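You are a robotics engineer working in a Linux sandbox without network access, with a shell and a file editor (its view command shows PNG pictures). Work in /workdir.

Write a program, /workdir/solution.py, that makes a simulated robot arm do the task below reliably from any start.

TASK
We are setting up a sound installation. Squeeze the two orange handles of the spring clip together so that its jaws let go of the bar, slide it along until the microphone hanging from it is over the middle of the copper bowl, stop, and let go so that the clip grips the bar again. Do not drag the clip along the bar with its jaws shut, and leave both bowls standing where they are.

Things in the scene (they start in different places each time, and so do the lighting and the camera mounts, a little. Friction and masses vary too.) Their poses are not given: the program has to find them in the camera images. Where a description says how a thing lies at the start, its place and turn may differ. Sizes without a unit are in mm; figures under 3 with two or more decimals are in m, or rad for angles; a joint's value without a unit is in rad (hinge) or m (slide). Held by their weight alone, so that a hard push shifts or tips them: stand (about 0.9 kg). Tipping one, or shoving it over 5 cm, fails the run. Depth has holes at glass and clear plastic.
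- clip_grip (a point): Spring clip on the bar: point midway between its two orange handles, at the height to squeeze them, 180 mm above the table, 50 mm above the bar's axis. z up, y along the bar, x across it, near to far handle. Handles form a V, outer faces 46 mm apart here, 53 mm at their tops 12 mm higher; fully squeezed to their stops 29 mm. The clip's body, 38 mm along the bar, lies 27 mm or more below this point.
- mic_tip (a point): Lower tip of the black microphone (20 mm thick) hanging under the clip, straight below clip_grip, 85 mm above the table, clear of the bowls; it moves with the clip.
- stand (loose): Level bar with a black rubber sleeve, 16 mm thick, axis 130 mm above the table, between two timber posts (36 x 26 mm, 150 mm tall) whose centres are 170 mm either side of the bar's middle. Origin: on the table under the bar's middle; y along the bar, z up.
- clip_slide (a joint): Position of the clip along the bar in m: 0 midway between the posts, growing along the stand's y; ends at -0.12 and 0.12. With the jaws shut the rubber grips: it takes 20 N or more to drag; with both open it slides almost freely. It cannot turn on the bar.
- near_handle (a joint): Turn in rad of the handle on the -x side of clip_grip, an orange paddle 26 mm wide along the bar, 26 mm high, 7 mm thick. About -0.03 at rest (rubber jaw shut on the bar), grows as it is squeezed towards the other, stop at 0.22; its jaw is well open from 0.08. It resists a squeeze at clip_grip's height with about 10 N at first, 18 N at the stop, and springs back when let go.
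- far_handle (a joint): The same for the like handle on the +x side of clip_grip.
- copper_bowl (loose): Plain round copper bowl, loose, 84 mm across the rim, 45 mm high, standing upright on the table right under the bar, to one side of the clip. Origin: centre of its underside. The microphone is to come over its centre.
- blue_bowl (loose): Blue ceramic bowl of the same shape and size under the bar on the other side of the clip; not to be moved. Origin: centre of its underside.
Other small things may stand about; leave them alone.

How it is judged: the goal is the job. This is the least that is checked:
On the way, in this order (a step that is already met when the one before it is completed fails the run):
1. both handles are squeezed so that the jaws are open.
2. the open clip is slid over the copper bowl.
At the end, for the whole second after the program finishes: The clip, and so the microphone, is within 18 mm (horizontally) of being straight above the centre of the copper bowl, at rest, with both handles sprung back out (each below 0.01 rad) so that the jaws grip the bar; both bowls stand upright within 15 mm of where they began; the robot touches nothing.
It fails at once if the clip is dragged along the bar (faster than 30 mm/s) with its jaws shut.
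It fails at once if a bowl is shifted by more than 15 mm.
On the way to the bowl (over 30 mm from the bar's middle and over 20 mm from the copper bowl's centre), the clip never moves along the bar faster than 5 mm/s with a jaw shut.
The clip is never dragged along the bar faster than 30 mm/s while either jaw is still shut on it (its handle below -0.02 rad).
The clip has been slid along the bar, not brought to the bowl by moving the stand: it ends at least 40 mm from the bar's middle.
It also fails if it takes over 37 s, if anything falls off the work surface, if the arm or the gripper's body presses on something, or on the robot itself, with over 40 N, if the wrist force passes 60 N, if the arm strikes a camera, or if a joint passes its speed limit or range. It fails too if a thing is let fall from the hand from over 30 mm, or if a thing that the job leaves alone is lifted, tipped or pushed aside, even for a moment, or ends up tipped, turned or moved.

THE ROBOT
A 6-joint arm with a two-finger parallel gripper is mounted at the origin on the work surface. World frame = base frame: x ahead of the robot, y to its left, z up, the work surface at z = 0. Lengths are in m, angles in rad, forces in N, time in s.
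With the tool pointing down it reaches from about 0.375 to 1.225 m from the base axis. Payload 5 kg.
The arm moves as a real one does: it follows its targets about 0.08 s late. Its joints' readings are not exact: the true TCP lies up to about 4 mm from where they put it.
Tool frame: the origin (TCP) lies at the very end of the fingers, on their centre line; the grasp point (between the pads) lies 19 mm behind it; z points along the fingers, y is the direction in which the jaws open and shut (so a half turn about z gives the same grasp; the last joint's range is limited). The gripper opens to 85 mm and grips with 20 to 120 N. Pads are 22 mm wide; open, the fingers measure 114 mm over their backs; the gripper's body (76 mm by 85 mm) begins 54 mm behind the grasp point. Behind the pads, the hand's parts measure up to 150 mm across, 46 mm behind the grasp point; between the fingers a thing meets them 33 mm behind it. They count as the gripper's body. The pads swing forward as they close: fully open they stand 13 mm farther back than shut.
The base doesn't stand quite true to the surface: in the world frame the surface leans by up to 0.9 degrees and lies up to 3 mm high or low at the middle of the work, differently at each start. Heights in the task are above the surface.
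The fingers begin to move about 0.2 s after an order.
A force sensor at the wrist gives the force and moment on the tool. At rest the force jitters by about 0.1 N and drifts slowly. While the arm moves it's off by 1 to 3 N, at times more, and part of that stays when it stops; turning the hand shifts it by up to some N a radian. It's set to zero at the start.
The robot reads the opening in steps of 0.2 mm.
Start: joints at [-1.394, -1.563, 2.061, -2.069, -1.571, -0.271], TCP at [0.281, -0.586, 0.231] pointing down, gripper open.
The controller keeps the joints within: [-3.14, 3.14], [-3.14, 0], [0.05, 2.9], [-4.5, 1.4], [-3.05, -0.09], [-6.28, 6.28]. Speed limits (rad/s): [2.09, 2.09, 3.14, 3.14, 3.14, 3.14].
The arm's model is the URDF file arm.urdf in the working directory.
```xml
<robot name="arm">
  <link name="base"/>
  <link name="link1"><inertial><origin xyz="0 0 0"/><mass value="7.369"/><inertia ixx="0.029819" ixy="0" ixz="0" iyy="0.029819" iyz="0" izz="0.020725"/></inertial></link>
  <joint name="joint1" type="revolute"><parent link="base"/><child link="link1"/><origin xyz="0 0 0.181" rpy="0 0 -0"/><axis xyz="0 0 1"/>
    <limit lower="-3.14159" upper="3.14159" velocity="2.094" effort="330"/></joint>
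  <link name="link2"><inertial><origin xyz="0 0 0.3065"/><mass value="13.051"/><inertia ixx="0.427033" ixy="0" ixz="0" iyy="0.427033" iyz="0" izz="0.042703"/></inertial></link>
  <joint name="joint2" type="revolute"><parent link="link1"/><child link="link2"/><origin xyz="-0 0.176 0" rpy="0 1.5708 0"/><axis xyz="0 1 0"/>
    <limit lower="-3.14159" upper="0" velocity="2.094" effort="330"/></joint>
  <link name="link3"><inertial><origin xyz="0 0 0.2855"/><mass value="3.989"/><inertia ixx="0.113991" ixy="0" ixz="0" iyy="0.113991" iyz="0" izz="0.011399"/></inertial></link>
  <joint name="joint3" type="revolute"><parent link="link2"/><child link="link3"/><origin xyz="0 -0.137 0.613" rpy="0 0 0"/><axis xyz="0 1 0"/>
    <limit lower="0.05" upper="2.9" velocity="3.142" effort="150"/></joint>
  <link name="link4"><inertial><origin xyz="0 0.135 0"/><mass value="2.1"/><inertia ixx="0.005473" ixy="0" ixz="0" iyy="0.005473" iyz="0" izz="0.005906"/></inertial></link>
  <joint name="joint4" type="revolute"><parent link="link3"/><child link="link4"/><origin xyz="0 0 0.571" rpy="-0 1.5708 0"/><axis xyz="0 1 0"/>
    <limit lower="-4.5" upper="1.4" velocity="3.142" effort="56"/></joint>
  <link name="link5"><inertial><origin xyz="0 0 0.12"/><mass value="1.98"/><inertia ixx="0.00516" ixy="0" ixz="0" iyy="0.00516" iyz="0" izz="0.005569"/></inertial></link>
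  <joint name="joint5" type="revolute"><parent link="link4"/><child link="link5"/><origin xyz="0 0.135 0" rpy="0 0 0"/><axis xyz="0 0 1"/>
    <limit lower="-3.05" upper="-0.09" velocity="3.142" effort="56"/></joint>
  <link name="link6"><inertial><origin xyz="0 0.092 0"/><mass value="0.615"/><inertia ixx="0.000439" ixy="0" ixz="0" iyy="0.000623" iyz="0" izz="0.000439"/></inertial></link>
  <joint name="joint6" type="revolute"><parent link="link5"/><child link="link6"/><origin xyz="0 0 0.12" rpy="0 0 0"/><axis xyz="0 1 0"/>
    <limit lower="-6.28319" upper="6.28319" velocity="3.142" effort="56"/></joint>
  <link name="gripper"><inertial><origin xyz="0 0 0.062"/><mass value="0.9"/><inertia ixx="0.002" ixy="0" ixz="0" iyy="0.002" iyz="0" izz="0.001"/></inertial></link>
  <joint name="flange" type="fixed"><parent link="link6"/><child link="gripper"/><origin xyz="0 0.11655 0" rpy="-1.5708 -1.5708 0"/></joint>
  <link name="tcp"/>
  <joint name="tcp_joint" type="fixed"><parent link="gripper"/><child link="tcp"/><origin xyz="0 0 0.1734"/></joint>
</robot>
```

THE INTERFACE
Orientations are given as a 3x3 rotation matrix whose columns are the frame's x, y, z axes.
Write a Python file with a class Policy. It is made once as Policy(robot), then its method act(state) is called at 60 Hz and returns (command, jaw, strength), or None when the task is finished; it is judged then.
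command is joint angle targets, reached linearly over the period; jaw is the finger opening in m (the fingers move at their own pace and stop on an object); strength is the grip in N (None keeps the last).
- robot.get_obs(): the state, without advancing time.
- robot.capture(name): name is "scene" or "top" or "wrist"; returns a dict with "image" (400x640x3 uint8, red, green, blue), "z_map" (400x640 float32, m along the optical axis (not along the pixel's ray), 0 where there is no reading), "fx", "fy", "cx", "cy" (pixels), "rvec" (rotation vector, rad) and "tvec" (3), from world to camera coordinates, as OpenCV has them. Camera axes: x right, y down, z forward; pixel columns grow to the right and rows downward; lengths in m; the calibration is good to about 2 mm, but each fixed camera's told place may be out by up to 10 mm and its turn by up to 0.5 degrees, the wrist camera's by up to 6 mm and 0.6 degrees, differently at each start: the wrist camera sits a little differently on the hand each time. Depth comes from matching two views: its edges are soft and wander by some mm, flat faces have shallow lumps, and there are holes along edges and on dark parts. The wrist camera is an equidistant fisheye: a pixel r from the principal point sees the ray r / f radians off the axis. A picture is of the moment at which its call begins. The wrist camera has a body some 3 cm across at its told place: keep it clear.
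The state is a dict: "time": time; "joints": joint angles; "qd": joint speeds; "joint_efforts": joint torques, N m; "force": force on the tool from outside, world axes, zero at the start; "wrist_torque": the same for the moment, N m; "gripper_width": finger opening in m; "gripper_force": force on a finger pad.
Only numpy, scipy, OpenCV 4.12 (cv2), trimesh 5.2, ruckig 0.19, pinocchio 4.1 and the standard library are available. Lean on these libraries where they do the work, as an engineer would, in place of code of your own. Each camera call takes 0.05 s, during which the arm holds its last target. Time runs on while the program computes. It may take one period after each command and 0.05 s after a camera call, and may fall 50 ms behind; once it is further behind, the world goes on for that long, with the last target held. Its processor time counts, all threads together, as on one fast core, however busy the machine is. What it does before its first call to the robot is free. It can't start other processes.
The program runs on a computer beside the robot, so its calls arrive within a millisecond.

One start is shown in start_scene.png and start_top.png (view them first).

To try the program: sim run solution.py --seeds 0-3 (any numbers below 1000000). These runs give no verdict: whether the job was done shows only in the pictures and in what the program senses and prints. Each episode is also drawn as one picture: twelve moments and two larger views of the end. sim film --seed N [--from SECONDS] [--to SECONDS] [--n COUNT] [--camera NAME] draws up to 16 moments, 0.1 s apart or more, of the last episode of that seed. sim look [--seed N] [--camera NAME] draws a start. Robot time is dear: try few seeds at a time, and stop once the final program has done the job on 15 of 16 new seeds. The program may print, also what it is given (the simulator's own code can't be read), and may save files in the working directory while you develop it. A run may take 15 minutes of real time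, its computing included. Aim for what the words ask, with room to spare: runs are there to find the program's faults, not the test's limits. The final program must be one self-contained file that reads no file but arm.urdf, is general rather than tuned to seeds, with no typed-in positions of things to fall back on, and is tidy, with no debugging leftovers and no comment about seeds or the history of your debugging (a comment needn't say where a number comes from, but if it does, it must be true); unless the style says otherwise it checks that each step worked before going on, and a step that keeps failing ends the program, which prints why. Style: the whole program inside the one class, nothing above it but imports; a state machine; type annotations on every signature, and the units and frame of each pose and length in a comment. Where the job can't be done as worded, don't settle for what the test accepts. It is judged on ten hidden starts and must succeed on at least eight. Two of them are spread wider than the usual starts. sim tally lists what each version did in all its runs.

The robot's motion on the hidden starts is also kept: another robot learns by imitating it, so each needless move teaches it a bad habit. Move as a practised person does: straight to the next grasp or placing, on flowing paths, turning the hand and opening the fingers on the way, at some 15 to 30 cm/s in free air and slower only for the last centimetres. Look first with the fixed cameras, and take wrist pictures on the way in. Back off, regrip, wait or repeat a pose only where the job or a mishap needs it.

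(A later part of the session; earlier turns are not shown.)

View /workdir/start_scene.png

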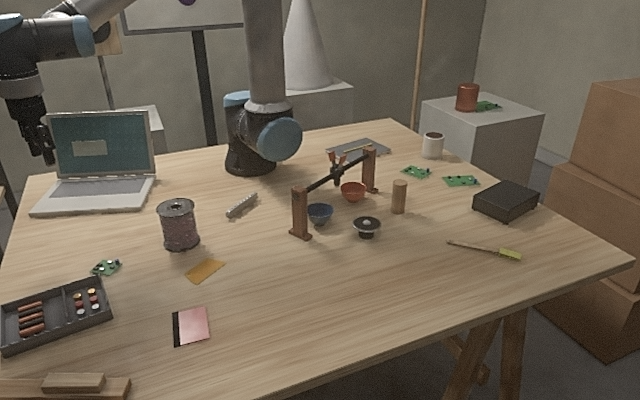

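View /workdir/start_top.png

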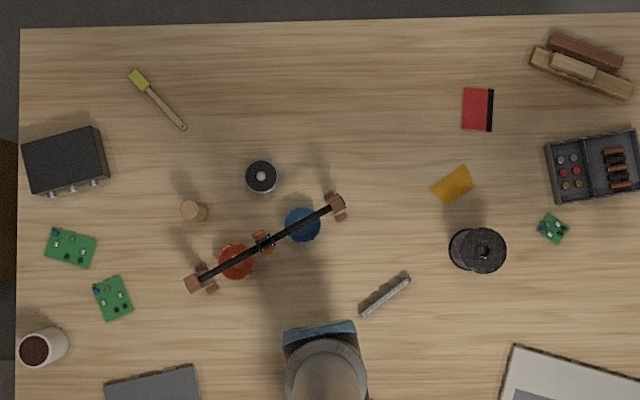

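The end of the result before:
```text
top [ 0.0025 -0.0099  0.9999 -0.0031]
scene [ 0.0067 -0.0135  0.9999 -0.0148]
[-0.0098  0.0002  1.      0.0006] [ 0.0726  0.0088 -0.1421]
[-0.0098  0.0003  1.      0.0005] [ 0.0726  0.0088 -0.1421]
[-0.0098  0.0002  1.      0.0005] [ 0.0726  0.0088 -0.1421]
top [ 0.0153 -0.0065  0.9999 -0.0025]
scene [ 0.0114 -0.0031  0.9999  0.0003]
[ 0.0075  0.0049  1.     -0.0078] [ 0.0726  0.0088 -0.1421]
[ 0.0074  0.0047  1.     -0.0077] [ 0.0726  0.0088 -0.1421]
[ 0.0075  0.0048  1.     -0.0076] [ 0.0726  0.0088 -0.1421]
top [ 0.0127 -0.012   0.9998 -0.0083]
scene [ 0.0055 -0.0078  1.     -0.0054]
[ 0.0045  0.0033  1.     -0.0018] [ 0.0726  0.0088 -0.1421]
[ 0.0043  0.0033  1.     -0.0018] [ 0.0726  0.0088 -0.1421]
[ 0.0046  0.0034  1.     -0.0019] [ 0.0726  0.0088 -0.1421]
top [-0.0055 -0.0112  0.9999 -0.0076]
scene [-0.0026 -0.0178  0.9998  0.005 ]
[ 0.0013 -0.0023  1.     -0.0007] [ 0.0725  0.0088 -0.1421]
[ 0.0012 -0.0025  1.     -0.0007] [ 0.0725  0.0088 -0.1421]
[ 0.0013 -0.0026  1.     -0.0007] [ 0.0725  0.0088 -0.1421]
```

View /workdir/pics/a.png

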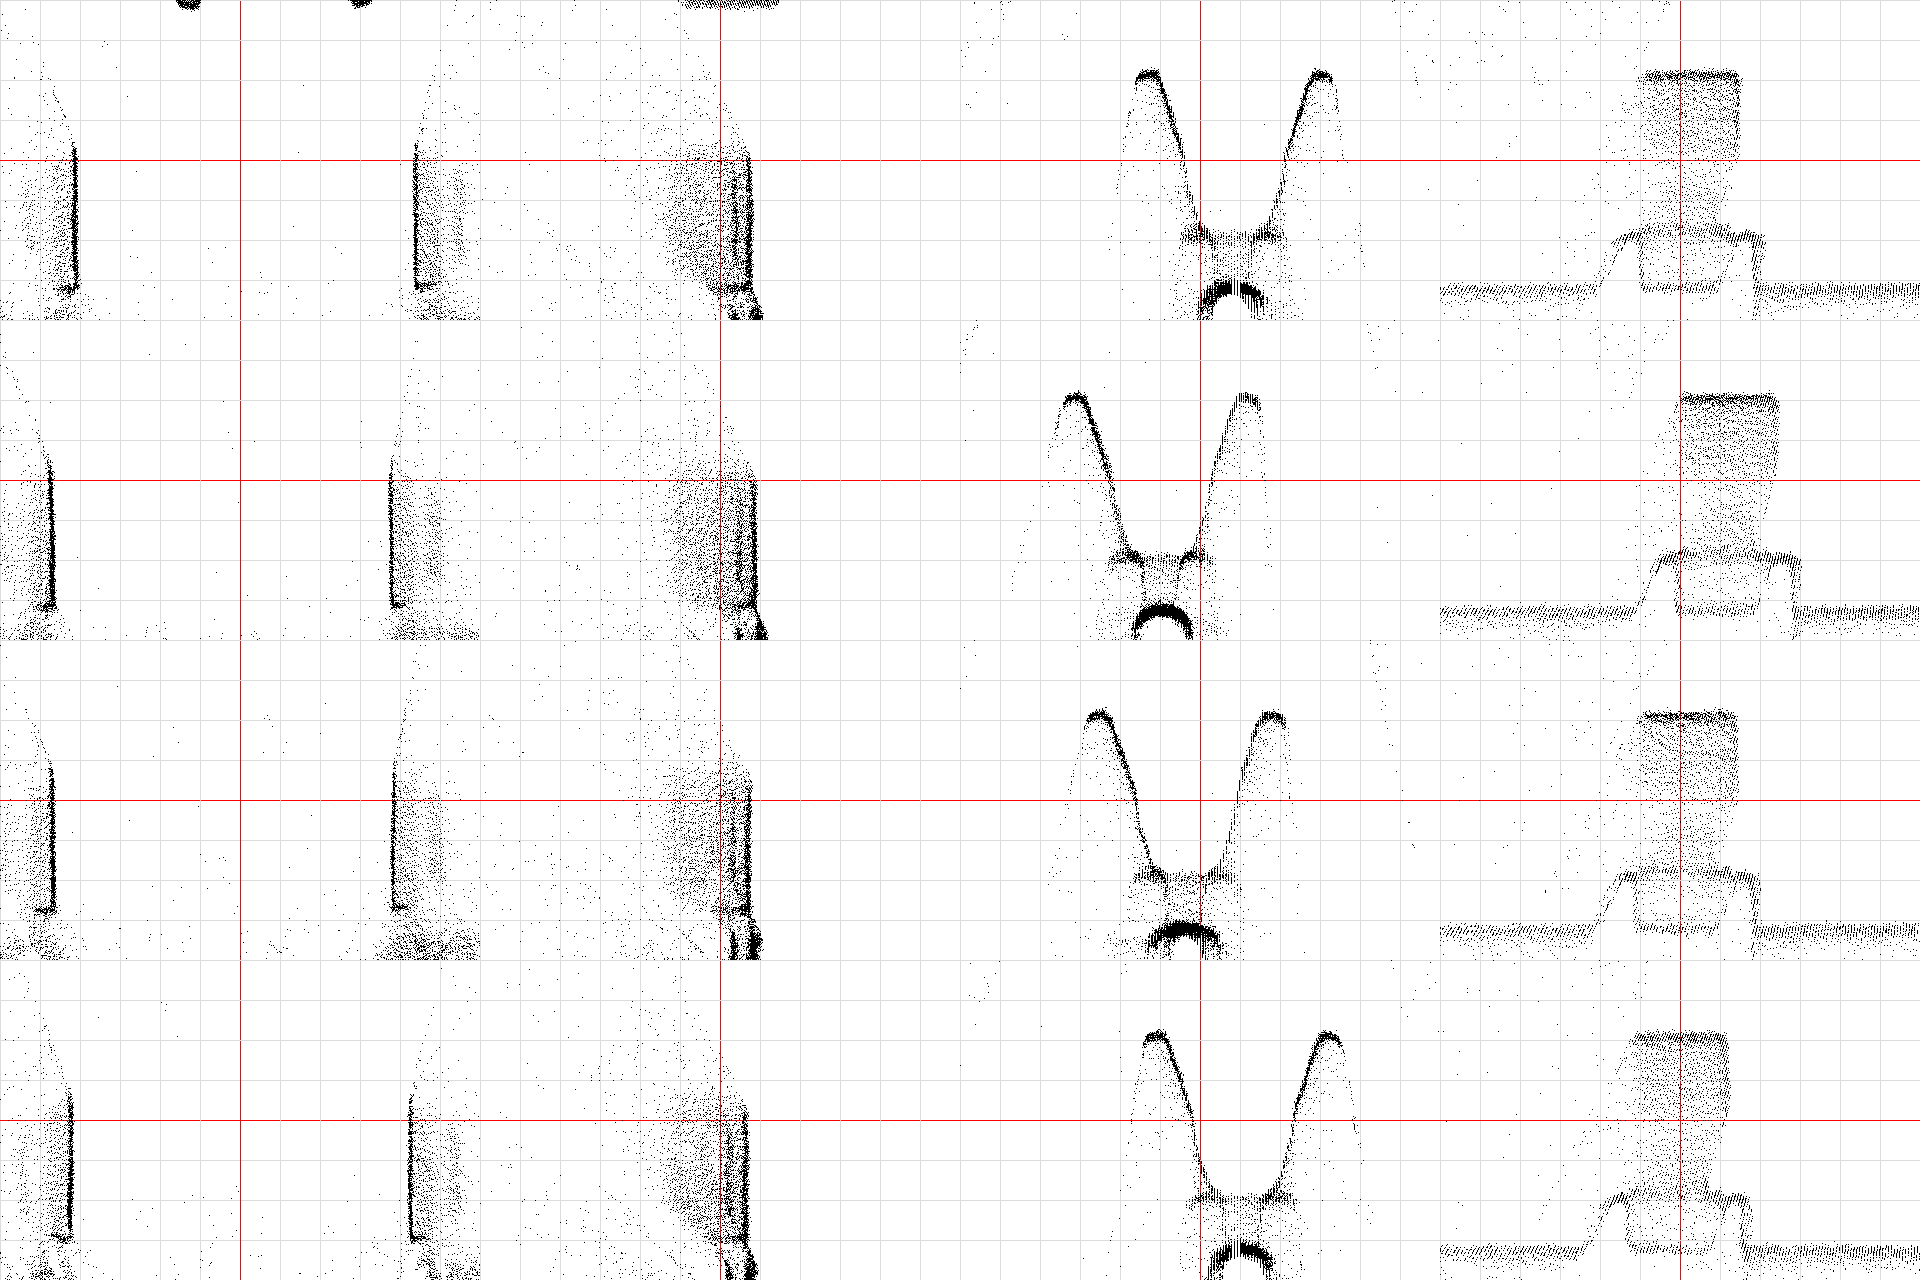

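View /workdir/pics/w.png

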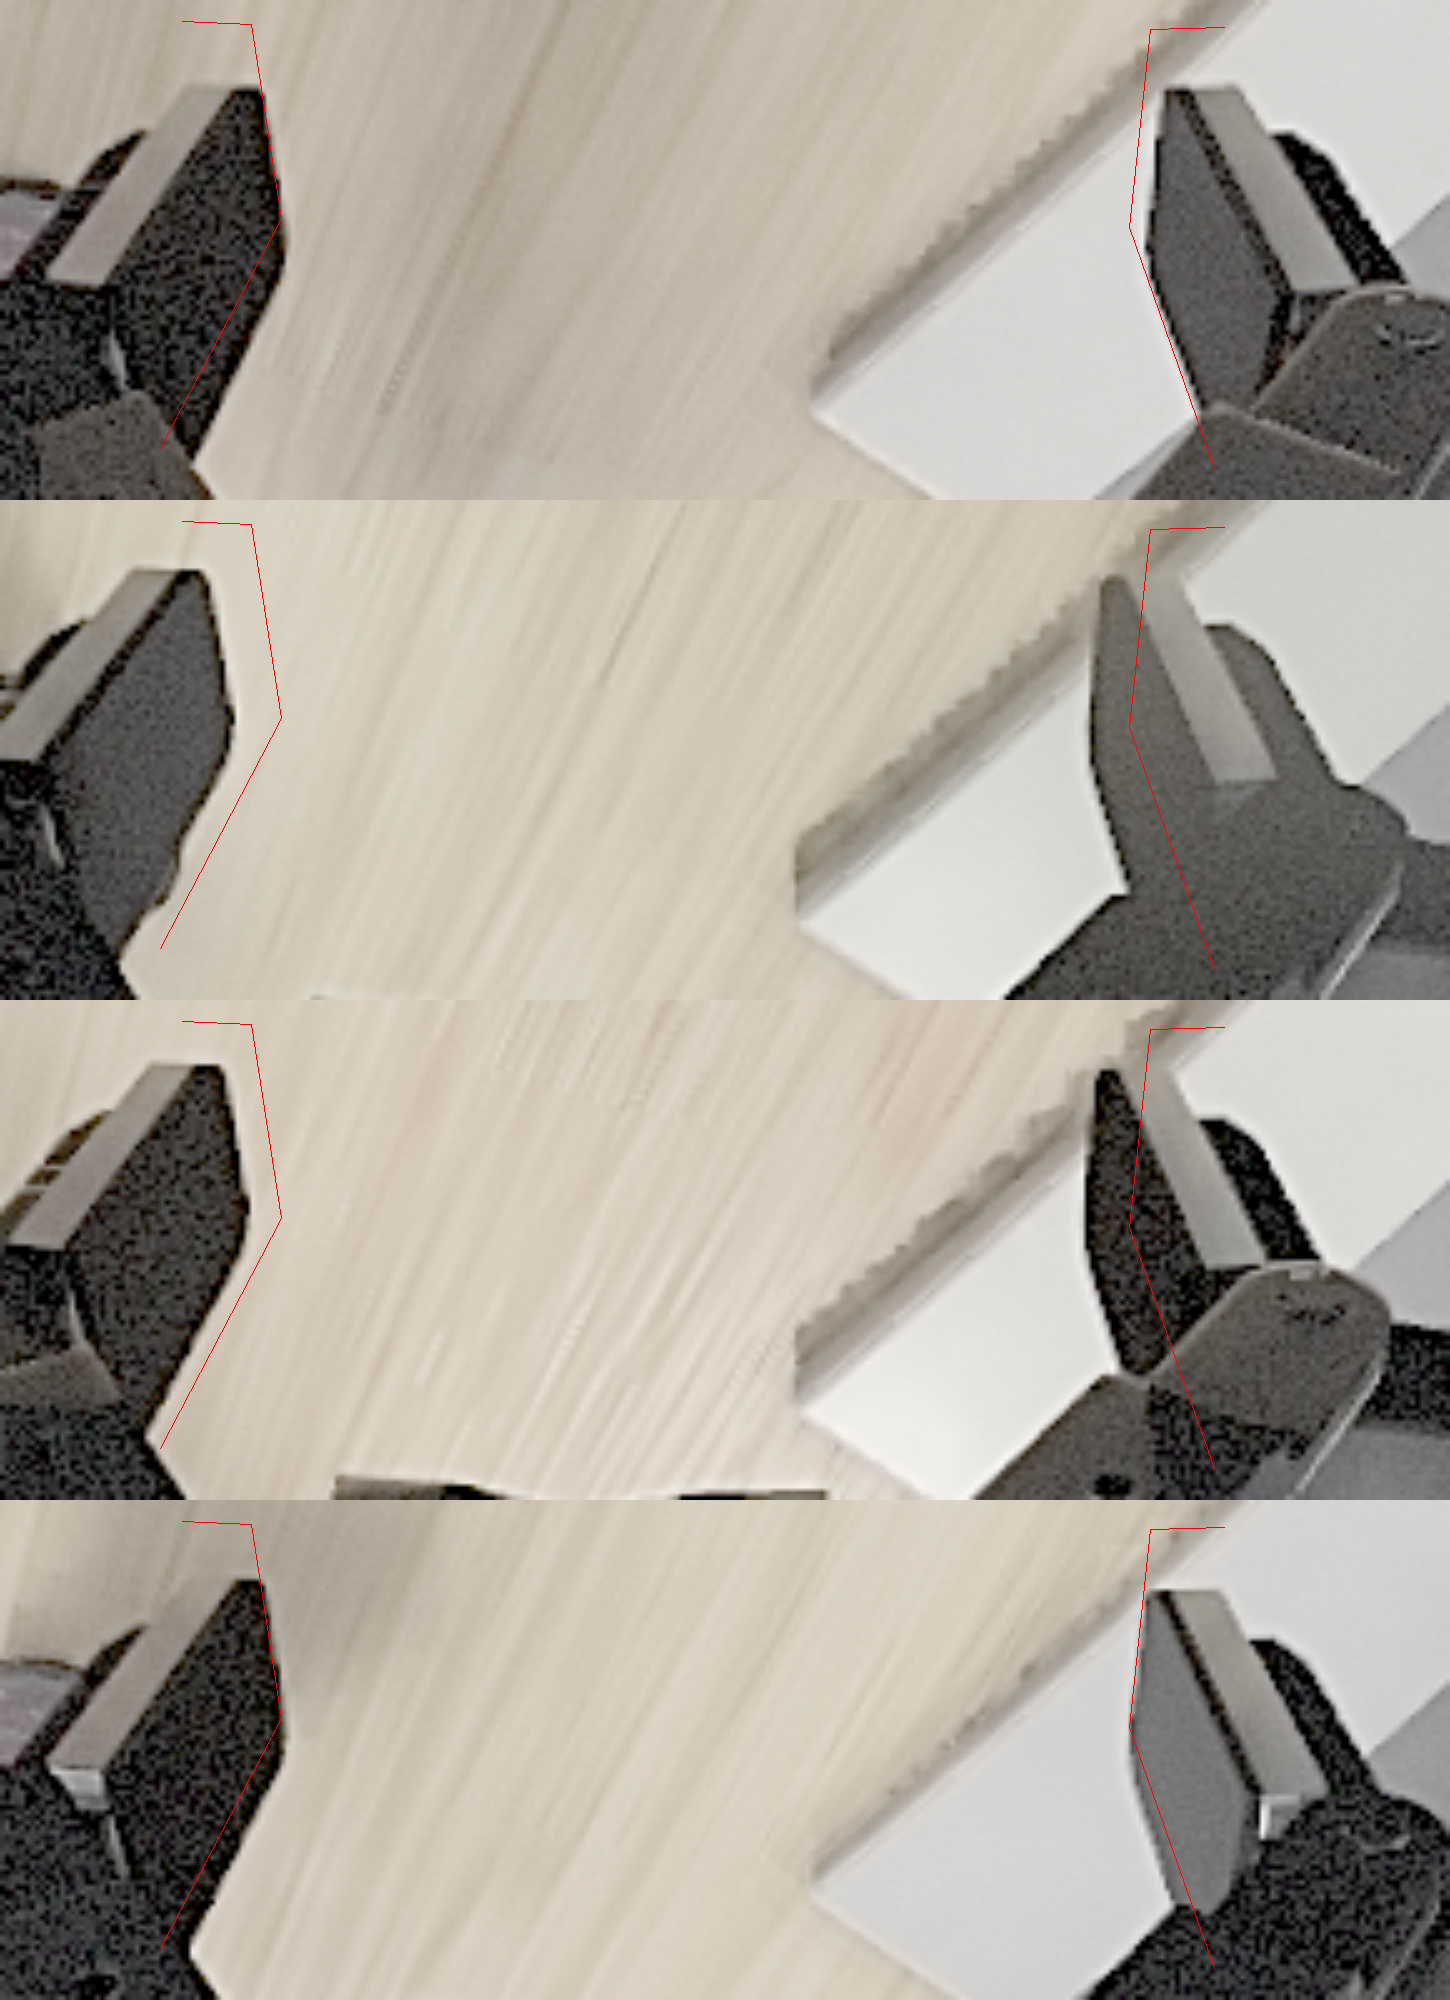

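```bash
cd /workdir; cat > solution.py <<'E'
from enum import Enum, auto
from typing import Any, NamedTuple, Optional

import cv2
import numpy as np
import pinocchio as pin
import ruckig
from scipy.ndimage import map_coordinates


class Policy:
    """Squeezes the spring clip, slides it over the copper bowl and lets go.

    Units are m, rad, s and N throughout. Frames:
      world: the robot's base frame.
      tool:  origin at the TCP, z along the fingers, y the way the jaws shut.
      clip:  origin on the table under clip_grip, y along the bar, z the table's normal.
    """

    class State(Enum):
        SURVEY = auto()
        TRAVEL = auto()
        DESCEND = auto()
        SQUEEZE = auto()
        SLIDE = auto()
        RELEASE = auto()
        WITHDRAW = auto()
        DONE = auto()

    class StepFailed(Exception):
        """A step's check did not pass; the message says why."""

    class View(NamedTuple):
        image: np.ndarray  # RGB
        depth: np.ndarray  # m along the optical axis
        focal: np.ndarray  # px
        centre: np.ndarray  # px
        pose: pin.SE3  # camera in world, m
        fisheye: bool

    class Stroke(NamedTuple):
        """A straight, jerk-limited move. Strokes that overlap in time add up to a curve."""

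        begin: float  # s on the motion clock
        shift: np.ndarray  # world: translation (m) and rotation vector (rad)
        profile: ruckig.Trajectory  # share of the shift, 0 to 1

    PERIOD = 1 / 60  # s
    ARM_LAG = 0.12  # s for the arm to catch up with its targets
    TRIES = 3

    # The things: m, clip frame.
    BAR_HEIGHT = 0.130
    BAR_RADIUS = 0.008
    HANDLE_TOP = 0.192
    BOWL_HEIGHT = 0.045
    BOWL_RADIUS = 0.042

    # Heights of the TCP: m, clip frame.
    HOVER_HEIGHT = 0.255
    GRIP_HEIGHT = 0.164
    CLEAR_HEIGHT = 0.235

    # Finger openings: m along tool y.
    JAW_OPEN = 0.085
    JAW_CLEAR = 0.068
    JAW_TOUCH = 0.053
    JAW_SQUEEZED = 0.035  # below this both of the clip's jaws are well open
    JAW_SHUT = 0.024

    GRIP_FORCE = 35.0  # N
    JAW_SPEED = 0.05  # m/s
    BUMP_FORCE = 12.0  # N on the wrist that stops a move
    AIM_TOLERANCE = 0.008  # m along the bar, clip to bowl's centre

    def __init__(self, robot: Any) -> None:
        self.robot = robot
        self.model = pin.buildModelFromUrdf("arm.urdf")
        self.data = self.model.createData()
        self.tcp = self.model.getFrameId("tcp")
        self.steps = {
            self.State.SURVEY: self._survey,
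            self.State.TRAVEL: self._travel,
            self.State.DESCEND: self._descend,
            self.State.SQUEEZE: self._squeeze,
            self.State.SLIDE: self._slide,
            self.State.RELEASE: self._release,
            self.State.WITHDRAW: self._withdraw,
        }
        self.state = self.State.SURVEY
        self.clock = 0.0  # s of commanded motion; stands still during camera calls
        self.entered = 0.0  # s on that clock when the state began
        self.misses = 0
        self.given_up = False

        self.obs = robot.get_obs()
        self.joints = np.array(self.obs["joints"])  # rad, last target
        start = self._tool_pose(self.joints)  # tool in world, m
        self.start_rotation = start.rotation.copy()
        # World: TCP position (m) and rotation vector from start_rotation (rad), strokes apart.
        self.anchor = np.r_[start.translation, np.zeros(3)]
        self.strokes: list[Policy.Stroke] = []
        self.jaw = self.JAW_OPEN  # m
        self.force_zero = np.zeros(3)  # N, world: the reading with the hand free

        self.clip = pin.SE3.Identity()  # clip frame in world, m
        self.to_bowl = 0.0  # m along clip y, from the clip to the copper bowl's centre
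        self.mount_error = 0.0  # m along tool y, wrist camera's told place less its true one

    def act(self, state: dict[str, Any]) -> Optional[tuple[np.ndarray, float, float]]:
        """Returns joint targets (rad), finger opening (m) and grip (N), or None when finished."""
        self.obs = state
        try:
            self.steps[self.state]()
        except self.StepFailed as failure:
            self.misses += 1
            if self.misses >= self.TRIES:
                self._give_up(str(failure))
        if self.state is self.State.DONE:
            return None
        self.clock += self.PERIOD
        self.joints = self._solve_joints(self._path(self.clock))
        return self.joints, self.jaw, self.GRIP_FORCE

    # ------------------------------------------------------------------ states

    def _survey(self) -> None:
        """Finds the clip and the copper bowl from above and sets off."""
        view = self._capture("top")
        points = self._points(view, 1)  # world, m
        self.clip = self._fit_bar(view, self._find_clip(view, points))
        self.to_bowl = self._find_bowl(view, self.clip, 0.17)
        self._move(self.HOVER_HEIGHT, speed=0.28, acceleration=0.7)
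        self._enter(self.State.TRAVEL)

    def _travel(self) -> None:
        """Nearing the clip, corrects its pose by a wrist picture and curves down onto it."""
        if self._time_left() > 0.35:
            return
        view = self._capture("wrist")
        self.mount_error += self._pad_offset(view)
        view = self._remounted(view, self._pad_offset(view))
        self.clip = self._fit_handles(view, self.clip)
        # The two cameras' turns are about equally uncertain, so their headings are averaged.
        seen = self._fit_bar(view, self.clip)
        self.clip.rotation = pin.SE3.Interpolate(self.clip, seen, 0.5).rotation
        self._move(self.HOVER_HEIGHT, speed=0.15, acceleration=0.7)
        self._move(self.GRIP_HEIGHT, speed=0.16, acceleration=0.4)
        self.jaw = self.JAW_CLEAR
        self.force_zero = np.array(self.obs["force"])
        self._enter(self.State.DESCEND)

    def _descend(self) -> None:
        """Lowers the fingers round the handles and checks that these are between the pads."""
        if self._force()[2] > self.BUMP_FORCE:
            raise self.StepFailed("the fingers met something on the way down")
        if self._time_left() > 0:
            return
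        seen = self._fit_handles(self._capture("wrist"), self.clip)
        if np.linalg.norm(seen.translation - self.clip.translation) > 0.008:
            raise self.StepFailed("the handles are not between the pads")
        self.clip = seen
        self._move(self.GRIP_HEIGHT, speed=0.03, acceleration=0.3)
        self._enter(self.State.SQUEEZE)

    def _squeeze(self) -> None:
        """Squeezes the handles to their stops."""
        width = self.obs["gripper_width"]  # m
        self.jaw = max(self.JAW_SHUT, self.jaw - self.JAW_SPEED * self.PERIOD)
        if width > self.JAW_TOUCH + 0.005:
            self.force_zero = np.array(self.obs["force"])
        self._comply()
        if width < self.JAW_SQUEEZED and self.clock - self.entered > 1.5:
            self._start_slide()
            self._enter(self.State.SLIDE)
        elif self.clock - self.entered > 3.0:
            raise self.StepFailed(f"the handles did not close: opening {width * 1000:.0f} mm")

    def _slide(self) -> None:
        """Slides the open clip, and checks that it is over the bowl before letting go."""
        if not self.JAW_SHUT + 0.001 < self.obs["gripper_width"] < self.JAW_SQUEEZED:
            raise self.StepFailed("the fingers lost their hold on the handles")
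        if abs(self._force()[1]) > self.BUMP_FORCE:
            raise self.StepFailed("the clip does not slide freely")
        self._comply()
        if self._time_left() > -self.ARM_LAG:
            return
        self.to_bowl = self._find_bowl(self._capture("wrist"), self.clip, 0.04)
        if abs(self.to_bowl) > self.AIM_TOLERANCE:
            self._start_slide()
            raise self.StepFailed("the clip did not come over the bowl's centre")
        self._enter(self.State.RELEASE)

    def _release(self) -> None:
        """Opens the fingers at a standstill and rises once they are off the handles."""
        self.jaw = min(self.JAW_OPEN, self.jaw + self.JAW_SPEED * self.PERIOD)
        if self.obs["gripper_width"] > self.JAW_TOUCH + 0.007:
            self._rise()
            self._enter(self.State.WITHDRAW)
        elif self.clock - self.entered > 3.0:
            raise self.StepFailed("the fingers did not open")
        else:
            self._comply()

    def _withdraw(self) -> None:
        """Clear of the clip, checks that its handles are back out and that it is over the bowl."""
        if self._time_left() > 0:
            return
        if not self.given_up:
            view = self._capture("wrist")
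            miss = abs(self._find_bowl(view, self._fit_handles(view, self.clip), 0.04))  # m
            if miss > 1.5 * self.AIM_TOLERANCE:
                raise self.StepFailed(f"the clip ended {miss * 1000:.0f} mm from the bowl's centre")
            print(f"Done: the clip is shut, {miss * 1000:.0f} mm along the bar from the bowl's centre.")
        self._enter(self.State.DONE)

    def _enter(self, state: State) -> None:
        self.state, self.entered, self.misses = state, self.clock, 0

    def _give_up(self, reason: str) -> None:
        """Says why and stops; a hand that is at the clip first lets go and rises."""
        print(f"Stopped in {self.state.name}: {reason}.")
        self.given_up = True
        self.anchor, self.strokes = self._path(self.clock), []
        at_clip = self.state in (self.State.DESCEND, self.State.SQUEEZE, self.State.SLIDE)
        self._enter(self.State.RELEASE if at_clip else self.State.DONE)

    # ------------------------------------------------------------------ motion

    def _start_slide(self) -> None:
        shift = self.clip.rotation[:, 1] * self.to_bowl  # world, m
        self.clip.translation = self.clip.translation + shift
        self._stroke(np.r_[shift, np.zeros(3)], speed=0.12, acceleration=0.3)

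    def _rise(self) -> None:
        shift = self.clip.rotation[:, 2] * (self.CLEAR_HEIGHT - self.GRIP_HEIGHT)  # world, m
        self._stroke(np.r_[shift, np.zeros(3)], speed=0.2, acceleration=0.7)

    def _move(self, height: float, speed: float, acceleration: float) -> None:
        """Bends the path to end over the clip, jaws across the bar, TCP at height (m, clip frame)."""
        across, along, up = self.clip.rotation.T
        turn = pin.log3(np.column_stack([along, across, -up]) @ self.start_rotation.T)
        goal = np.r_[self.clip.translation + height * up, turn]  # world, m and rad
        self._stroke(goal - self._path(np.inf), speed, acceleration)

    def _stroke(self, shift: np.ndarray, speed: float, acceleration: float) -> None:
        """Starts a shift (world, m and rad) within a speed (m/s) and an acceleration (m/s^2)."""
        length = max(np.linalg.norm(shift[:3]), 0.2 * np.linalg.norm(shift[3:]), 1e-4)  # m
        limits = ruckig.InputParameter(1)
        limits.current_position, limits.target_position = [0.0], [1.0]
        limits.max_velocity = [speed / length]
        limits.max_acceleration = [acceleration / length]
        limits.max_jerk = [8 * acceleration / length]
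        profile = ruckig.Trajectory(1)
        ruckig.Ruckig(1).calculate(limits, profile)
        self.strokes.append(self.Stroke(self.clock, shift, profile))

    def _path(self, clock: float) -> np.ndarray:
        """The tool's target at a time (s): world position (m) and turn from the start (rad)."""
        target = self.anchor.copy()
        for begin, shift, profile in self.strokes:
            target += shift * profile.at_time(min(clock - begin, profile.duration))[0][0]
        return target

    def _time_left(self) -> float:
        """Seconds until the last stroke ends, negative afterwards."""
        return max(stroke.begin + stroke.profile.duration for stroke in self.strokes) - self.clock

    def _force(self) -> np.ndarray:
        """Contact force on the hand: N, clip axes."""
        return self.clip.rotation.T @ (self.obs["force"] - self.force_zero)

    def _comply(self) -> None:
        pass

    def _tool_pose(self, joints: np.ndarray) -> pin.SE3:
        """Tool in world (m) for joint angles (rad)."""
        pin.framesForwardKinematics(self.model, self.data, np.asarray(joints))
        return self.data.oMf[self.tcp].copy()

    def _solve_joints(self, target: np.ndarray) -> np.ndarray:
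        """Joint angles (rad) near the last ones for a point of the path (world, m and rad)."""
        goal = pin.SE3(pin.exp3(target[3:]) @ self.start_rotation, target[:3])
        joints = self.joints.copy()
        for _ in range(3):
            error = pin.log6(self._tool_pose(joints).actInv(goal)).vector
            jacobian = pin.computeFrameJacobian(self.model, self.data, joints, self.tcp)
            joints += np.linalg.lstsq(jacobian, error, rcond=1e-3)[0]
        step = 0.7 * self.model.velocityLimit * self.PERIOD  # rad
        return np.clip(joints, self.joints - step, self.joints + step)

    # ----------------------------------------------------------------- cameras

    def _capture(self, name: str) -> View:
        shot = self.robot.capture(name)
        to_camera = pin.SE3(pin.exp3(np.ravel(shot["rvec"])), np.ravel(shot["tvec"]))
        view = self.View(shot["image"], shot["z_map"], np.array([shot["fx"], shot["fy"]]),
                         np.array([shot["cx"], shot["cy"]]), to_camera.inverse(), name == "wrist")
        return self._remounted(view, self.mount_error) if name == "wrist" else view

    def _remounted(self, view: View, error: float) -> View:
        """The wrist view with an error of its place (m along tool y) taken out."""
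        shift = -error * self._tool_pose(self.obs["joints"]).rotation[:, 1]  # world, m
        return view._replace(pose=pin.SE3(np.eye(3), shift) * view.pose)

    @staticmethod
    def _points(view: View, stride: int) -> np.ndarray:
        """The depth readings of every stride-th row and column as points (world, m)."""
        rows, columns = (index * stride for index in np.nonzero(view.depth[::stride, ::stride]))
        x = (columns - view.centre[0]) / view.focal[0]
        y = (rows - view.centre[1]) / view.focal[1]
        depth = scale = view.depth[rows, columns]
        if view.fisheye:
            angle = np.sqrt(x * x + y * y) + 1e-9
            scale = depth * np.tan(angle) / angle
        in_camera = np.column_stack([x * scale, y * scale, depth])
        return in_camera @ view.pose.rotation.T + view.pose.translation

    @staticmethod
    def _local(frame: pin.SE3, points: np.ndarray) -> np.ndarray:
        """World points (m) in a frame (posed in world, m)."""
        return (points - frame.translation) @ frame.rotation

    @staticmethod
    def _moved(frame: pin.SE3, x: float, y: float, z: float = 0.0, turn: float = 0.0) -> pin.SE3:
        """A frame (world, m) shifted along its own axes (m) and turned about its z (rad)."""
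        return frame * pin.SE3(pin.exp3(np.array([0.0, 0.0, turn])), np.array([x, y, z]))

    @staticmethod
    def _sample(view: View, layer: np.ndarray, frame: pin.SE3,
                x: np.ndarray, y: np.ndarray, z: float) -> np.ndarray:
        """An image layer's values where the points x, y, z (m, in frame) appear."""
        relative = view.pose.actInv(frame)  # frame in camera, m
        points = np.stack(np.broadcast_arrays(x, y, z))
        seen = relative.rotation @ points.reshape(3, -1) + relative.translation[:, None]
        radius = np.hypot(seen[0], seen[1]) + 1e-9
        scale = np.arctan2(radius, seen[2]) / radius if view.fisheye else 1 / seen[2]
        pixels = seen[:2] * scale * view.focal[:, None] + view.centre[:, None]
        return map_coordinates(layer, pixels[::-1], order=1, cval=np.nan).reshape(points.shape[1:])

    # -------------------------------------------------------------- perception

    def _fit_table(self, points: np.ndarray) -> pin.SE3:
        """A frame (world, m) on the table, z its normal, from points (world, m)."""
        points = points[np.abs(points[:, 2]) < 0.04]
        if len(points) < 500:
            raise self.StepFailed("the table is not in view")
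        terms = np.column_stack([points[:, :2], np.ones(len(points))])
        plane = np.array([0.0, 0.0, np.median(points[:, 2])])
        for band in (0.02, 0.008, 0.004):  # m either side of the plane
            near = np.abs(terms @ plane - points[:, 2]) < band
            plane = np.linalg.lstsq(terms[near], points[near, 2], rcond=None)[0]
        return pin.SE3(pin.exp3(np.array([plane[1], -plane[0], 0.0])), np.array([0, 0, plane[2]]))

    def _find_clip(self, view: View, points: np.ndarray) -> pin.SE3:
        """Rough clip frame (world, m): a spot at the handles' height with a thin bar to both sides."""
        table = self._fit_table(points[::37])
        points = self._local(table, points[points[:, 2] > 0.08])  # table frame, m
        level = points[np.abs(points[:, 2] - self.BAR_HEIGHT - 0.004) < 0.012, :2]
        high = points[np.abs(points[:, 2] - self.HANDLE_TOP + 0.008) < 0.018, :2]
        headings = np.radians(np.arange(0, 180, 2))
        axes = np.array([np.cos(headings), np.sin(headings)])
        best_score, best = 0.5, None
        while len(high):
            in_spot = np.linalg.norm(high - high[0], axis=1) < 0.07
            spot, high = high[in_spot], high[~in_spot]
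            centre = np.percentile(spot, [5, 95], axis=0).mean(axis=0)
            around = level - centre
            around = around[np.abs(np.linalg.norm(around, axis=1) - 0.08) < 0.04]
            if len(spot) < 12 or len(around) < 40:
                continue
            on_line = np.abs(around @ axes) < 0.02
            bar = around[on_line[:, on_line.sum(axis=0).argmax()]]
            line = cv2.fitLine(bar.astype(np.float32), cv2.DIST_L2, 0, 0.01, 0.01)
            along, foot = line.astype(float).reshape(2, 2)
            # Of the bar's two directions, y is the one that needs the lesser turn of the hand.
            along = along if along @ self.start_rotation[:2, 0] > 0 else -along
            covered = len(np.unique(np.floor(bar @ along / 0.01))) / 16
            score = min(covered, 1.0) * len(bar) / len(around)
            if covered > 0.65 and score > best_score:
                x, y = centre + foot - along * (foot @ along)
                best_score, best = score, self._moved(table, x, y, turn=np.arctan2(-along[0], along[1]))
        if best is None:
            raise self.StepFailed("no clip on a bar is in view")
        return best

    def _fit_bar(self, view: View, clip: pin.SE3) -> pin.SE3:
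        """The clip frame (world, m) laid on the centre line between the black bar's edges."""
        step = 0.00025  # m
        across = np.arange(-0.018, 0.018, step)  # m, clip x
        along = np.r_[-0.124:-0.03:0.003, 0.03:0.124:0.003]  # m, clip y
        brightness = np.maximum(view.image[..., 0], view.image[..., 2]).astype(np.float32)
        cuts = self._sample(view, brightness, clip, across, along[:, None], self.BAR_HEIGHT)
        slope = np.nan_to_num(np.gradient(cv2.blur(cuts, (7, 1)), axis=1))
        left, right = across[slope.argmin(axis=1)], across[slope.argmax(axis=1)]
        good = np.abs(right - left - 2 * self.BAR_RADIUS) < 0.003
        if good.sum() < 12:
            raise self.StepFailed("the bar's edges cannot be made out")
        middles = np.column_stack([(left + right) / 2, along])[good] / step
        dx, dy, x, y = cv2.fitLine(middles.astype(np.float32), cv2.DIST_HUBER, 0, 0.01, 1e-4).ravel()
        return self._moved(clip, (x - y * dx / dy) * step, 0.0, turn=-np.arctan(dx / dy))

    def _find_bowl(self, view: View, clip: pin.SE3, reach: float) -> float:
        """The copper bowl's centre (m along clip y, within reach): a rim redder inside than out."""
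        red, green = (cv2.blur(view.image[..., i].astype(np.float32), (3, 3)) for i in (0, 1))
        redness = np.maximum(red - green, 0) / (red + green + 20)
        along = np.arange(-reach, reach, 0.002)  # m, clip y
        across = np.linspace(-0.009, 0.009, 7)  # m, clip x
        angles = np.radians(np.r_[-60:61:12, 120:241:12])  # the arcs that the bar leaves in sight
        inside, outside = (
            self._sample(view, redness, clip, across[:, None] + radius * np.cos(angles),
                         along[:, None, None] + radius * np.sin(angles), self.BOWL_HEIGHT)
            for radius in (self.BOWL_RADIUS - 0.003, self.BOWL_RADIUS + 0.003))
        contrast = np.nan_to_num(inside - outside).mean(axis=2).max(axis=1)
        if contrast.max() < 0.05:
            raise self.StepFailed("the copper bowl is not in view under the bar")
        peak = np.maximum(contrast - 0.85 * contrast.max(), 0)
        peak[np.abs(along - along[contrast.argmax()]) > 0.008] = 0
        return float(np.average(along, weights=peak))

    def _pad_offset(self, view: View) -> float:
        """Where a wrist view puts the middle between the open pads (m along tool y; truly 0)."""
        x, y, z = self._local(self._tool_pose(self.obs["joints"]), self._points(view, 2)).T
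        on_pads = (np.abs(x + 0.002) < 0.008) & (np.abs(z + 0.032) < 0.01)
        faces = []
        for side in (-1, 1):
            face = y[on_pads & (np.abs(side * y - self.obs["gripper_width"] / 2) < 0.01)]
            if len(face) < 15:
                raise self.StepFailed("the wrist camera does not see the finger pads")
            alike = np.abs(face - face[:, None]) < 0.0007
            faces.append(face[alike[alike.sum(axis=1).argmax()]].mean())
        return float(np.mean(faces))

    def _fit_handles(self, view: View, clip: pin.SE3) -> pin.SE3:
        """The clip frame (world, m) shifted under the two sprung-out handles in a wrist view."""
        points = self._local(clip, self._points(view, 2))  # clip frame, m
        in_tool = self._local(clip.actInv(self._tool_pose(self.obs["joints"])), points)  # m
        off_fingers = (in_tool[:, 2] > 0.01) | (np.abs(in_tool[:, 1]) < self.obs["gripper_width"] / 2 - 0.003)
        near = np.all(np.abs(points - [0, 0, 0.185]) < [0.055, 0.04, 0.022], axis=1)
        points = points[near & off_fingers]
        if len(points) < 60:
            raise self.StepFailed("the wrist camera does not see the handles")
        top = np.percentile(points[:, 2], 93)
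        points = points[np.abs(points[:, 2] - top) < 0.016]
        middle = np.percentile(points[:, 0], [10, 90]).mean()
        crests = [points[(side * (points[:, 0] - middle) > 0) & (np.abs(points[:, 2] - top) < 0.003)]
                  for side in (-1, 1)]
        if min(map(len, crests)) < 8:
            raise self.StepFailed("the wrist camera sees only one handle")
        near_x, far_x = (np.median(crest[:, 0]) for crest in crests)
        if abs(far_x - near_x - 0.044) > 0.004:
            raise self.StepFailed("the handles are not sprung out")
        y = np.percentile(np.vstack(crests)[:, 1], [5, 95]).mean()
        return self._moved(clip, (near_x + far_x) / 2, y, top - self.HANDLE_TOP)
E
cat > wrap.txt <<'E'

import pickle, hashlib, time
Base=Policy
class Policy(Base):
    def __init__(s,r):
        super().__init__(r);s.log=[];s.shots=[];s.ev=[]
    def _capture(s,n):
        v=super()._capture(n);s.shots.append((n,s.state.name,v.image,v.depth,v.focal,v.centre,v.pose.homogeneous,s.clip.homogeneous,s.obs,s.mount_error));return v
    def _fit_handles(s,v,c):
        r=super()._fit_handles(v,c);s.ev.append('H%s'%np.round(c.actInv(r).translation*1e3,1));return r
    def _fit_bar(s,v,c):
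        r=super()._fit_bar(v,c);d=c.actInv(r);s.ev.append('bar %.1f %.2fdeg'%(d.translation[0]*1e3,np.degrees(pin.log3(d.rotation)[2])));return r
    def _find_bowl(s,*a):
        r=super()._find_bowl(*a);s.ev.append('bowl %.1f'%(r*1e3));return r
    def act(s,st):
        o=super().act(st)
        s.log.append(np.r_[st['time'],s.state.value,st['gripper_width'],s.jaw,st['gripper_force'],s._force(),s._tool_pose(st['joints']).translation,s.anchor[:3],st['wrist_torque']])
        if o is None:
            k=hashlib.md5(s.shots[0][6].tobytes()).hexdigest()[:6];L=np.array(s.log)
            pickle.dump((L,s.shots,s.clip.homogeneous),open(f'data/r_{k}.pkl','wb'))
            print(k,'mount %.1f'%(s.mount_error*1e3),np.round(s.clip.translation,3),' | '.join(s.ev))
            print(' ; '.join('%s %s..%s'%(n,np.round(L[L[:,1]==i,5:8].min(0),1),np.round(L[L[:,1]==i,5:8].max(0),1)) for i,n in((4,'sq'),(5,'sl'),(6,'rel')) if (L[:,1]==i).any()),'w %.1f'%(L[:,2].min()*1e3))
        return o
E
cat > tr.py <<'E'
import pickle,sys,numpy as np
L,_,C=pickle.load(open(f'data/r_{sys.argv[1]}.pkl','rb'));R=C[:3,:3]
for r in L[L[:,1]>=3][::int(sys.argv[2])]:
    print('%.2f s%d w%.1f j%.1f g%4.1f'%(r[0],r[1],r[2]*1e3,r[3]*1e3,r[4]),'F %5.1f %5.1f %5.1f'%tuple(r[5:8]),'p %6.1f %6.1f %6.1f'%tuple((r[8:11]-C[:3,3])@R*1e3),'a %4.1f %4.1f %4.1f'%tuple((r[11:14]-L[0,11:14])@R*1e3))
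E
cat solution.py wrap.txt > dev.py; sim run dev.py --seeds 0-1; python3 tr.py $(ls -t data/r_* | head -1 | sed 's/.*r_//;s/.pkl//') 4
```

```text
seed 0: ran (9.72 s)
  peaks (forces smoothed over 0.04 s; joint_speed as a share of its limit): {'wrist_N': 42.26, 'joint_speed': 0.29}
  printed:
    Done: the clip is shut, 2 mm along the bar from the bowl's centre.
    4eef5a mount 1.4 [0.637 0.061 0.006] bar 0.9 -0.28deg | bowl -73.0 | H[7.2 0.  3.1] | bar -1.0 1.00deg | H[ 0.2 -0.2  0.5] | bowl -0.9 | H[-0.3  0.8  0. ] | bowl -2.1
    sq [-0.2 -0.1 -0.4]..[ 9.4  0.8 42.4] ; sl [ 7.7  0.  40.4]..[ 9.   1.9 41.8] ; rel [-2.3 -0.4 -6.5]..[ 8.4  0.9 40.7] w 28.8
seed 1: ran (9.9 s)
  peaks (forces smoothed over 0.04 s; joint_speed as a share of its limit): {'wrist_N': 48.03, 'joint_speed': 0.28}
  printed:
    Done: the clip is shut, 3 mm along the bar from the bowl's centre.
    5e9d27 mount -4.6 [ 0.562 -0.009  0.001] bar -0.4 -0.04deg | bowl 71.5 | H[-3.8 12.8  7.4] | bar -1.5 0.46deg | H[-0.5 -0.   0. ] | bowl -2.9 | H[ 1.8 -0.1  0.7] | bowl -2.7
    sq [-1.7 -1.  -1.3]..[10.1  0.5 43.3] ; sl [ 8.4 -2.  39.9]..[10.5 -0.2 47. ] ; rel [-2.5 -0.8 -6.8]..[10.4  0.5 46.8] w 28.8
seed 0 drawn, picture: /workdir/pics/film_18_0.png
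seed 1 drawn, picture: /workdir/pics/film_18_1.png
2 run
2.80 s3 w85.1 j68.0 g 0.0 F   0.0   0.0   0.0 p   20.2  -46.9  246.6 a  0.0  0.0  0.0
2.92 s3 w85.1 j68.0 g 0.0 F   1.1   2.0  -1.2 p   13.8  -62.2  247.0 a  0.0  0.0  0.0
2.98 s3 w85.1 j68.0 g 0.0 F   0.5  -0.3  -1.1 p   10.2  -69.9  247.1 a  0.0  0.0  0.0
3.05 s3 w85.1 j68.0 g 0.0 F   0.0  -0.4  -1.1 p    6.6  -75.3  247.2 a  0.0  0.0  0.0
3.12 s3 w77.2 j68.0 g 0.0 F  -0.4  -0.4  -0.4 p    3.7  -76.6  246.4 a  0.0  0.0  0.0
3.18 s3 w68.8 j68.0 g 0.0 F  -0.1   0.2  -0.3 p    1.7  -74.9  244.0 a  0.0  0.0  0.0
3.25 s3 w68.0 j68.0 g 0.0 F  -0.5   0.4  -0.5 p    0.7  -72.7  239.2 a  0.0  0.0  0.0
3.32 s3 w68.0 j68.0 g 0.0 F   0.2   0.7  -0.4 p    0.3  -71.6  231.7 a  0.0  0.0  0.0
3.38 s3 w68.0 j68.0 g 0.0 F   0.1   1.3  -0.8 p    0.3  -71.4  222.2 a  0.0  0.0  0.0
3.45 s3 w68.0 j68.0 g 0.0 F   0.2   0.2  -0.3 p    0.4  -71.4  211.6 a  0.0  0.0  0.0
3.52 s3 w68.0 j68.0 g 0.0 F   1.3   0.5  -0.9 p    0.5  -71.4  201.0 a  0.0  0.0  0.0
3.58 s3 w68.0 j68.0 g 0.0 F   0.4   0.7  -2.2 p    0.5  -71.4  190.8 a  0.0  0.0  0.0
3.65 s3 w68.0 j68.0 g 0.0 F   0.1   0.4  -2.3 p    0.6  -71.5  182.0 a  0.0  0.0  0.0
3.72 s3 w68.0 j68.0 g 0.0 F  -0.0   0.5  -1.4 p    0.6  -71.4  175.0 a  0.0  0.0  0.0
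3.78 s3 w68.0 j68.0 g 0.0 F  -0.1   0.1  -1.4 p    0.7  -71.4  169.7 a  0.0  0.0  0.0
3.85 s3 w68.0 j68.0 g 0.0 F  -0.0   0.2  -1.7 p    0.7  -71.4  166.2 a  0.0  0.0  0.0
3.92 s3 w68.0 j68.0 g 0.0 F   0.4   0.3  -1.4 p    0.7  -71.4  164.4 a  0.0  0.0  0.0
4.03 s4 w68.0 j66.3 g 0.0 F   0.0   0.0   0.0 p    0.6  -71.4  163.9 a  0.0  0.0  0.0
4.10 s4 w68.0 j63.0 g 0.0 F   0.0   0.0   0.0 p    0.5  -71.4  163.9 a  0.0  0.0  0.0
4.17 s4 w68.0 j59.7 g 0.0 F   0.0   0.0   0.0 p    0.2  -71.4  164.0 a  0.0  0.0  0.0
4.23 s4 w67.4 j56.3 g 0.0 F   0.0   0.0   0.0 p    0.0  -71.5  164.0 a  0.0  0.0  0.0
4.30 s4 w64.3 j53.0 g 0.0 F   0.0   0.0   0.0 p   -0.0  -71.5  164.0 a  0.0  0.0  0.0
4.37 s4 w61.0 j49.7 g 0.0 F   0.0   0.0   0.0 p   -0.0  -71.5  164.0 a  0.0  0.0  0.0
4.43 s4 w57.5 j46.3 g 0.0 F   0.1  -0.0  -0.1 p   -0.0  -71.5  164.0 a  0.0  0.0  0.0
4.50 s4 w54.2 j43.0 g 0.0 F   0.0  -0.1   0.1 p   -0.0  -71.5  164.0 a  0.0  0.0  0.0
4.57 s4 w51.1 j39.7 g 5.9 F  -0.9  -0.7   8.8 p   -0.2  -71.4  164.2 a  0.0  0.0  0.0
4.63 s4 w47.8 j36.3 g12.2 F   3.1  -0.8  19.3 p   -0.8  -71.3  164.9 a  0.0  0.0  0.0
4.70 s4 w44.5 j33.0 g13.5 F   1.8  -0.3  24.6 p   -1.3  -71.2  165.5 a  0.0  0.0  0.0
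4.77 s4 w41.2 j29.7 g14.4 F   0.0  -0.8  29.1 p   -1.8  -71.1  166.1 a  0.0  0.0  0.0
4.83 s4 w37.9 j26.3 g14.5 F   0.3  -0.6  29.4 p   -2.1  -71.0  166.4 a  0.0  0.0  0.0
4.90 s4 w34.6 j24.0 g14.9 F   0.4  -0.6  30.7 p   -2.2  -71.0  166.5 a  0.0  0.0  0.0
4.97 s4 w31.3 j24.0 g18.4 F   6.0  -0.4  36.8 p   -2.1  -71.0  166.6 a  0.0  0.0  0.0
5.03 s4 w28.8 j24.0 g31.5 F   8.4  -0.7  41.0 p   -2.2  -71.0  166.8 a  0.0  0.0  0.0
5.10 s4 w28.8 j24.0 g31.5 F   8.6  -0.7  40.0 p   -2.2  -71.0  166.8 a  0.0  0.0  0.0
5.17 s4 w28.8 j24.0 g31.5 F   8.6  -0.6  39.9 p   -2.2  -71.0  166.8 a  0.0  0.0  0.0
5.23 s4 w28.8 j24.0 g31.5 F   8.6  -0.6  40.1 p   -2.1  -71.0  166.8 a  0.0  0.0  0.0
5.30 s4 w28.8 j24.0 g31.5 F   8.5  -0.5  40.0 p   -2.1  -71.0  166.8 a  0.0  0.0  0.0
5.37 s4 w28.8 j24.0 g31.5 F   8.5  -0.6  40.2 p   -2.2  -71.0  166.8 a  0.0  0.0  0.0
5.43 s4 w28.8 j24.0 g31.5 F   8.5  -0.5  40.1 p   -2.2  -71.0  166.8 a  0.0  0.0  0.0
5.50 s4 w28.8 j24.0 g31.5 F   8.5  -0.5  40.1 p   -2.2  -71.0  166.8 a  0.0  0.0  0.0
5.57 s5 w28.8 j24.0 g31.5 F   8.5  -0.7  40.2 p   -2.2  -71.0  166.8 a  0.0  0.0  0.0
5.63 s5 w28.8 j24.0 g31.5 F   8.4  -1.0  40.1 p   -2.2  -70.8  166.8 a  0.0  0.0  0.0
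5.70 s5 w28.8 j24.0 g31.5 F   8.7  -1.1  40.0 p   -2.1  -70.2  166.8 a  0.0  0.0  0.0
5.77 s5 w28.8 j24.0 g31.5 F   8.8  -1.5  40.3 p   -2.1  -68.4  166.8 a  0.0  0.0  0.0
5.83 s5 w28.8 j24.0 g31.5 F   8.7  -1.4  40.8 p   -2.1  -65.3  166.8 a  0.0  0.0  0.0
5.90 s5 w28.8 j24.0 g31.6 F   9.3  -1.8  41.2 p   -2.2  -60.9  166.8 a  0.0  0.0  0.0
5.97 s5 w28.8 j24.0 g31.6 F   9.8  -1.5  41.6 p   -2.2  -55.1  166.9 a  0.0  0.0  0.0
6.03 s5 w28.8 j24.0 g31.7 F   9.3  -0.9  43.3 p   -2.2  -48.1  166.9 a  0.0  0.0  0.0
6.10 s5 w28.8 j24.0 g31.7 F   9.7  -1.5  43.5 p   -2.2  -40.3  167.0 a  0.0  0.0  0.0
6.17 s5 w28.8 j24.0 g31.8 F   9.5  -1.0  44.2 p   -2.3  -32.2  167.0 a  0.0  0.0  0.0
6.23 s5 w28.8 j24.0 g31.9 F  10.1  -1.6  45.0 p   -2.3  -24.3  167.1 a  0.0  0.0  0.0
6.30 s5 w28.8 j24.0 g31.9 F   9.8  -0.6  45.2 p   -2.3  -17.0  167.1 a  0.0  0.0  0.0
6.37 s5 w28.8 j24.0 g31.9 F  10.4  -0.7  45.6 p   -2.4  -10.8  167.1 a  0.0  0.0  0.0
6.43 s5 w28.8 j24.0 g32.0 F   9.9  -1.0  46.6 p   -2.4   -5.9  167.2 a  0.0  0.0  0.0
6.50 s5 w28.8 j24.0 g32.0 F  10.1  -0.2  46.5 p   -2.4   -2.4  167.2 a  0.0  0.0  0.0
6.57 s5 w28.8 j24.0 g32.0 F  10.4  -0.7  46.7 p   -2.4   -0.2  167.2 a  0.0  0.0  0.0
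6.63 s5 w28.8 j24.0 g32.0 F  10.2  -0.6  46.8 p   -2.4    0.7  167.2 a  0.0  0.0  0.0
6.70 s5 w28.8 j24.0 g32.0 F  10.3  -0.7  46.8 p   -2.4    0.9  167.2 a  0.0  0.0  0.0
6.77 s6 w28.8 j24.0 g32.0 F  10.2  -0.8  46.8 p   -2.4    1.0  167.2 a  0.0  0.0  0.0
6.88 s6 w28.8 j27.3 g32.0 F  10.2  -0.8  46.7 p   -2.4    0.9  167.2 a  0.0  0.0  0.0
6.95 s6 w28.8 j30.7 g32.0 F  10.2  -0.7  46.6 p   -2.4    0.9  167.2 a  0.0  0.0  0.0
7.02 s6 w28.8 j34.0 g32.0 F  10.1  -0.7  46.7 p   -2.4    0.9  167.2 a  0.0  0.0  0.0
7.08 s6 w28.8 j37.3 g32.0 F  10.2  -0.6  46.8 p   -2.4    0.9  167.2 a  0.0  0.0  0.0
7.15 s6 w29.7 j40.7 g18.2 F   6.0  -0.4  35.4 p   -2.3    0.9  167.2 a  0.0  0.0  0.0
7.22 s6 w33.0 j44.0 g15.0 F   4.0  -0.1  25.6 p   -1.8    0.7  166.5 a  0.0  0.0  0.0
7.28 s6 w36.3 j47.3 g13.3 F   0.8   0.3  18.4 p   -1.5    0.6  166.0 a  0.0  0.0  0.0
7.35 s6 w39.6 j50.7 g11.9 F  -0.3   0.4  10.1 p   -1.1    0.4  165.4 a  0.0  0.0  0.0
7.42 s6 w42.8 j54.0 g10.1 F  -2.5   0.4   0.6 p   -0.7    0.2  164.8 a  0.0  0.0  0.0
7.48 s6 w46.1 j57.3 g 8.2 F   0.2   0.2  -6.0 p    0.0   -0.0  164.0 a  0.0  0.0  0.0
7.55 s6 w49.4 j60.7 g 6.1 F  -0.5  -0.6  -6.6 p    0.4   -0.1  163.6 a  0.0  0.0  0.0
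7.62 s6 w52.7 j64.0 g 0.6 F   1.4  -0.3  -1.3 p    0.4   -0.1  163.6 a  0.0  0.0  0.0
7.68 s6 w56.0 j67.3 g 0.0 F  -0.0   0.3   0.2 p    0.2   -0.0  163.8 a  0.0  0.0  0.0
7.75 s6 w59.5 j70.7 g 0.0 F  -0.0   0.2   0.2 p    0.0   -0.0  164.0 a  0.0  0.0  0.0
7.82 s7 w62.8 j71.5 g 0.0 F   0.0  -0.0   0.2 p    0.0   -0.0  164.0 a  0.0  0.0  0.0
7.88 s7 w66.1 j71.5 g 0.0 F   0.0  -0.0  -0.4 p    0.1   -0.0  164.2 a  0.0  0.0  0.0
7.95 s7 w69.4 j71.5 g 0.0 F  -0.3  -0.0  -0.8 p    0.2   -0.0  165.7 a  0.0  0.0  0.0
8.02 s7 w71.5 j71.5 g 0.0 F   0.3  -0.5  -0.8 p    0.2   -0.1  169.8 a  0.0  0.0  0.0
8.08 s7 w71.5 j71.5 g 0.0 F   0.4  -0.1  -1.1 p    0.3   -0.1  176.9 a  0.0  0.0  0.0
8.15 s7 w71.5 j71.5 g 0.0 F  -0.3   0.6  -0.8 p    0.2   -0.1  186.9 a  0.0  0.0  0.0
8.22 s7 w71.5 j71.5 g 0.0 F  -0.1  -0.6  -1.3 p    0.1   -0.0  198.8 a  0.0  0.0  0.0
8.28 s7 w71.5 j71.5 g 0.0 F   0.7  -0.5   0.6 p   -0.0    0.0  210.7 a  0.0  0.0  0.0
8.35 s7 w71.5 j71.5 g 0.0 F   0.5  -0.1   0.6 p   -0.2    0.0  221.1 a  0.0  0.0  0.0
8.42 s7 w71.5 j71.5 g 0.0 F  -0.1  -0.0   1.4 p   -0.3    0.1  228.8 a  0.0  0.0  0.0
8.48 s7 w71.5 j71.5 g 0.0 F  -0.1  -0.2   0.4 p   -0.3    0.1  233.3 a  0.0  0.0  0.0
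8.55 s8 w71.5 j71.5 g 0.0 F   0.1  -0.2   0.3 p   -0.2    0.1  235.0 a  0.0  0.0  0.0
```

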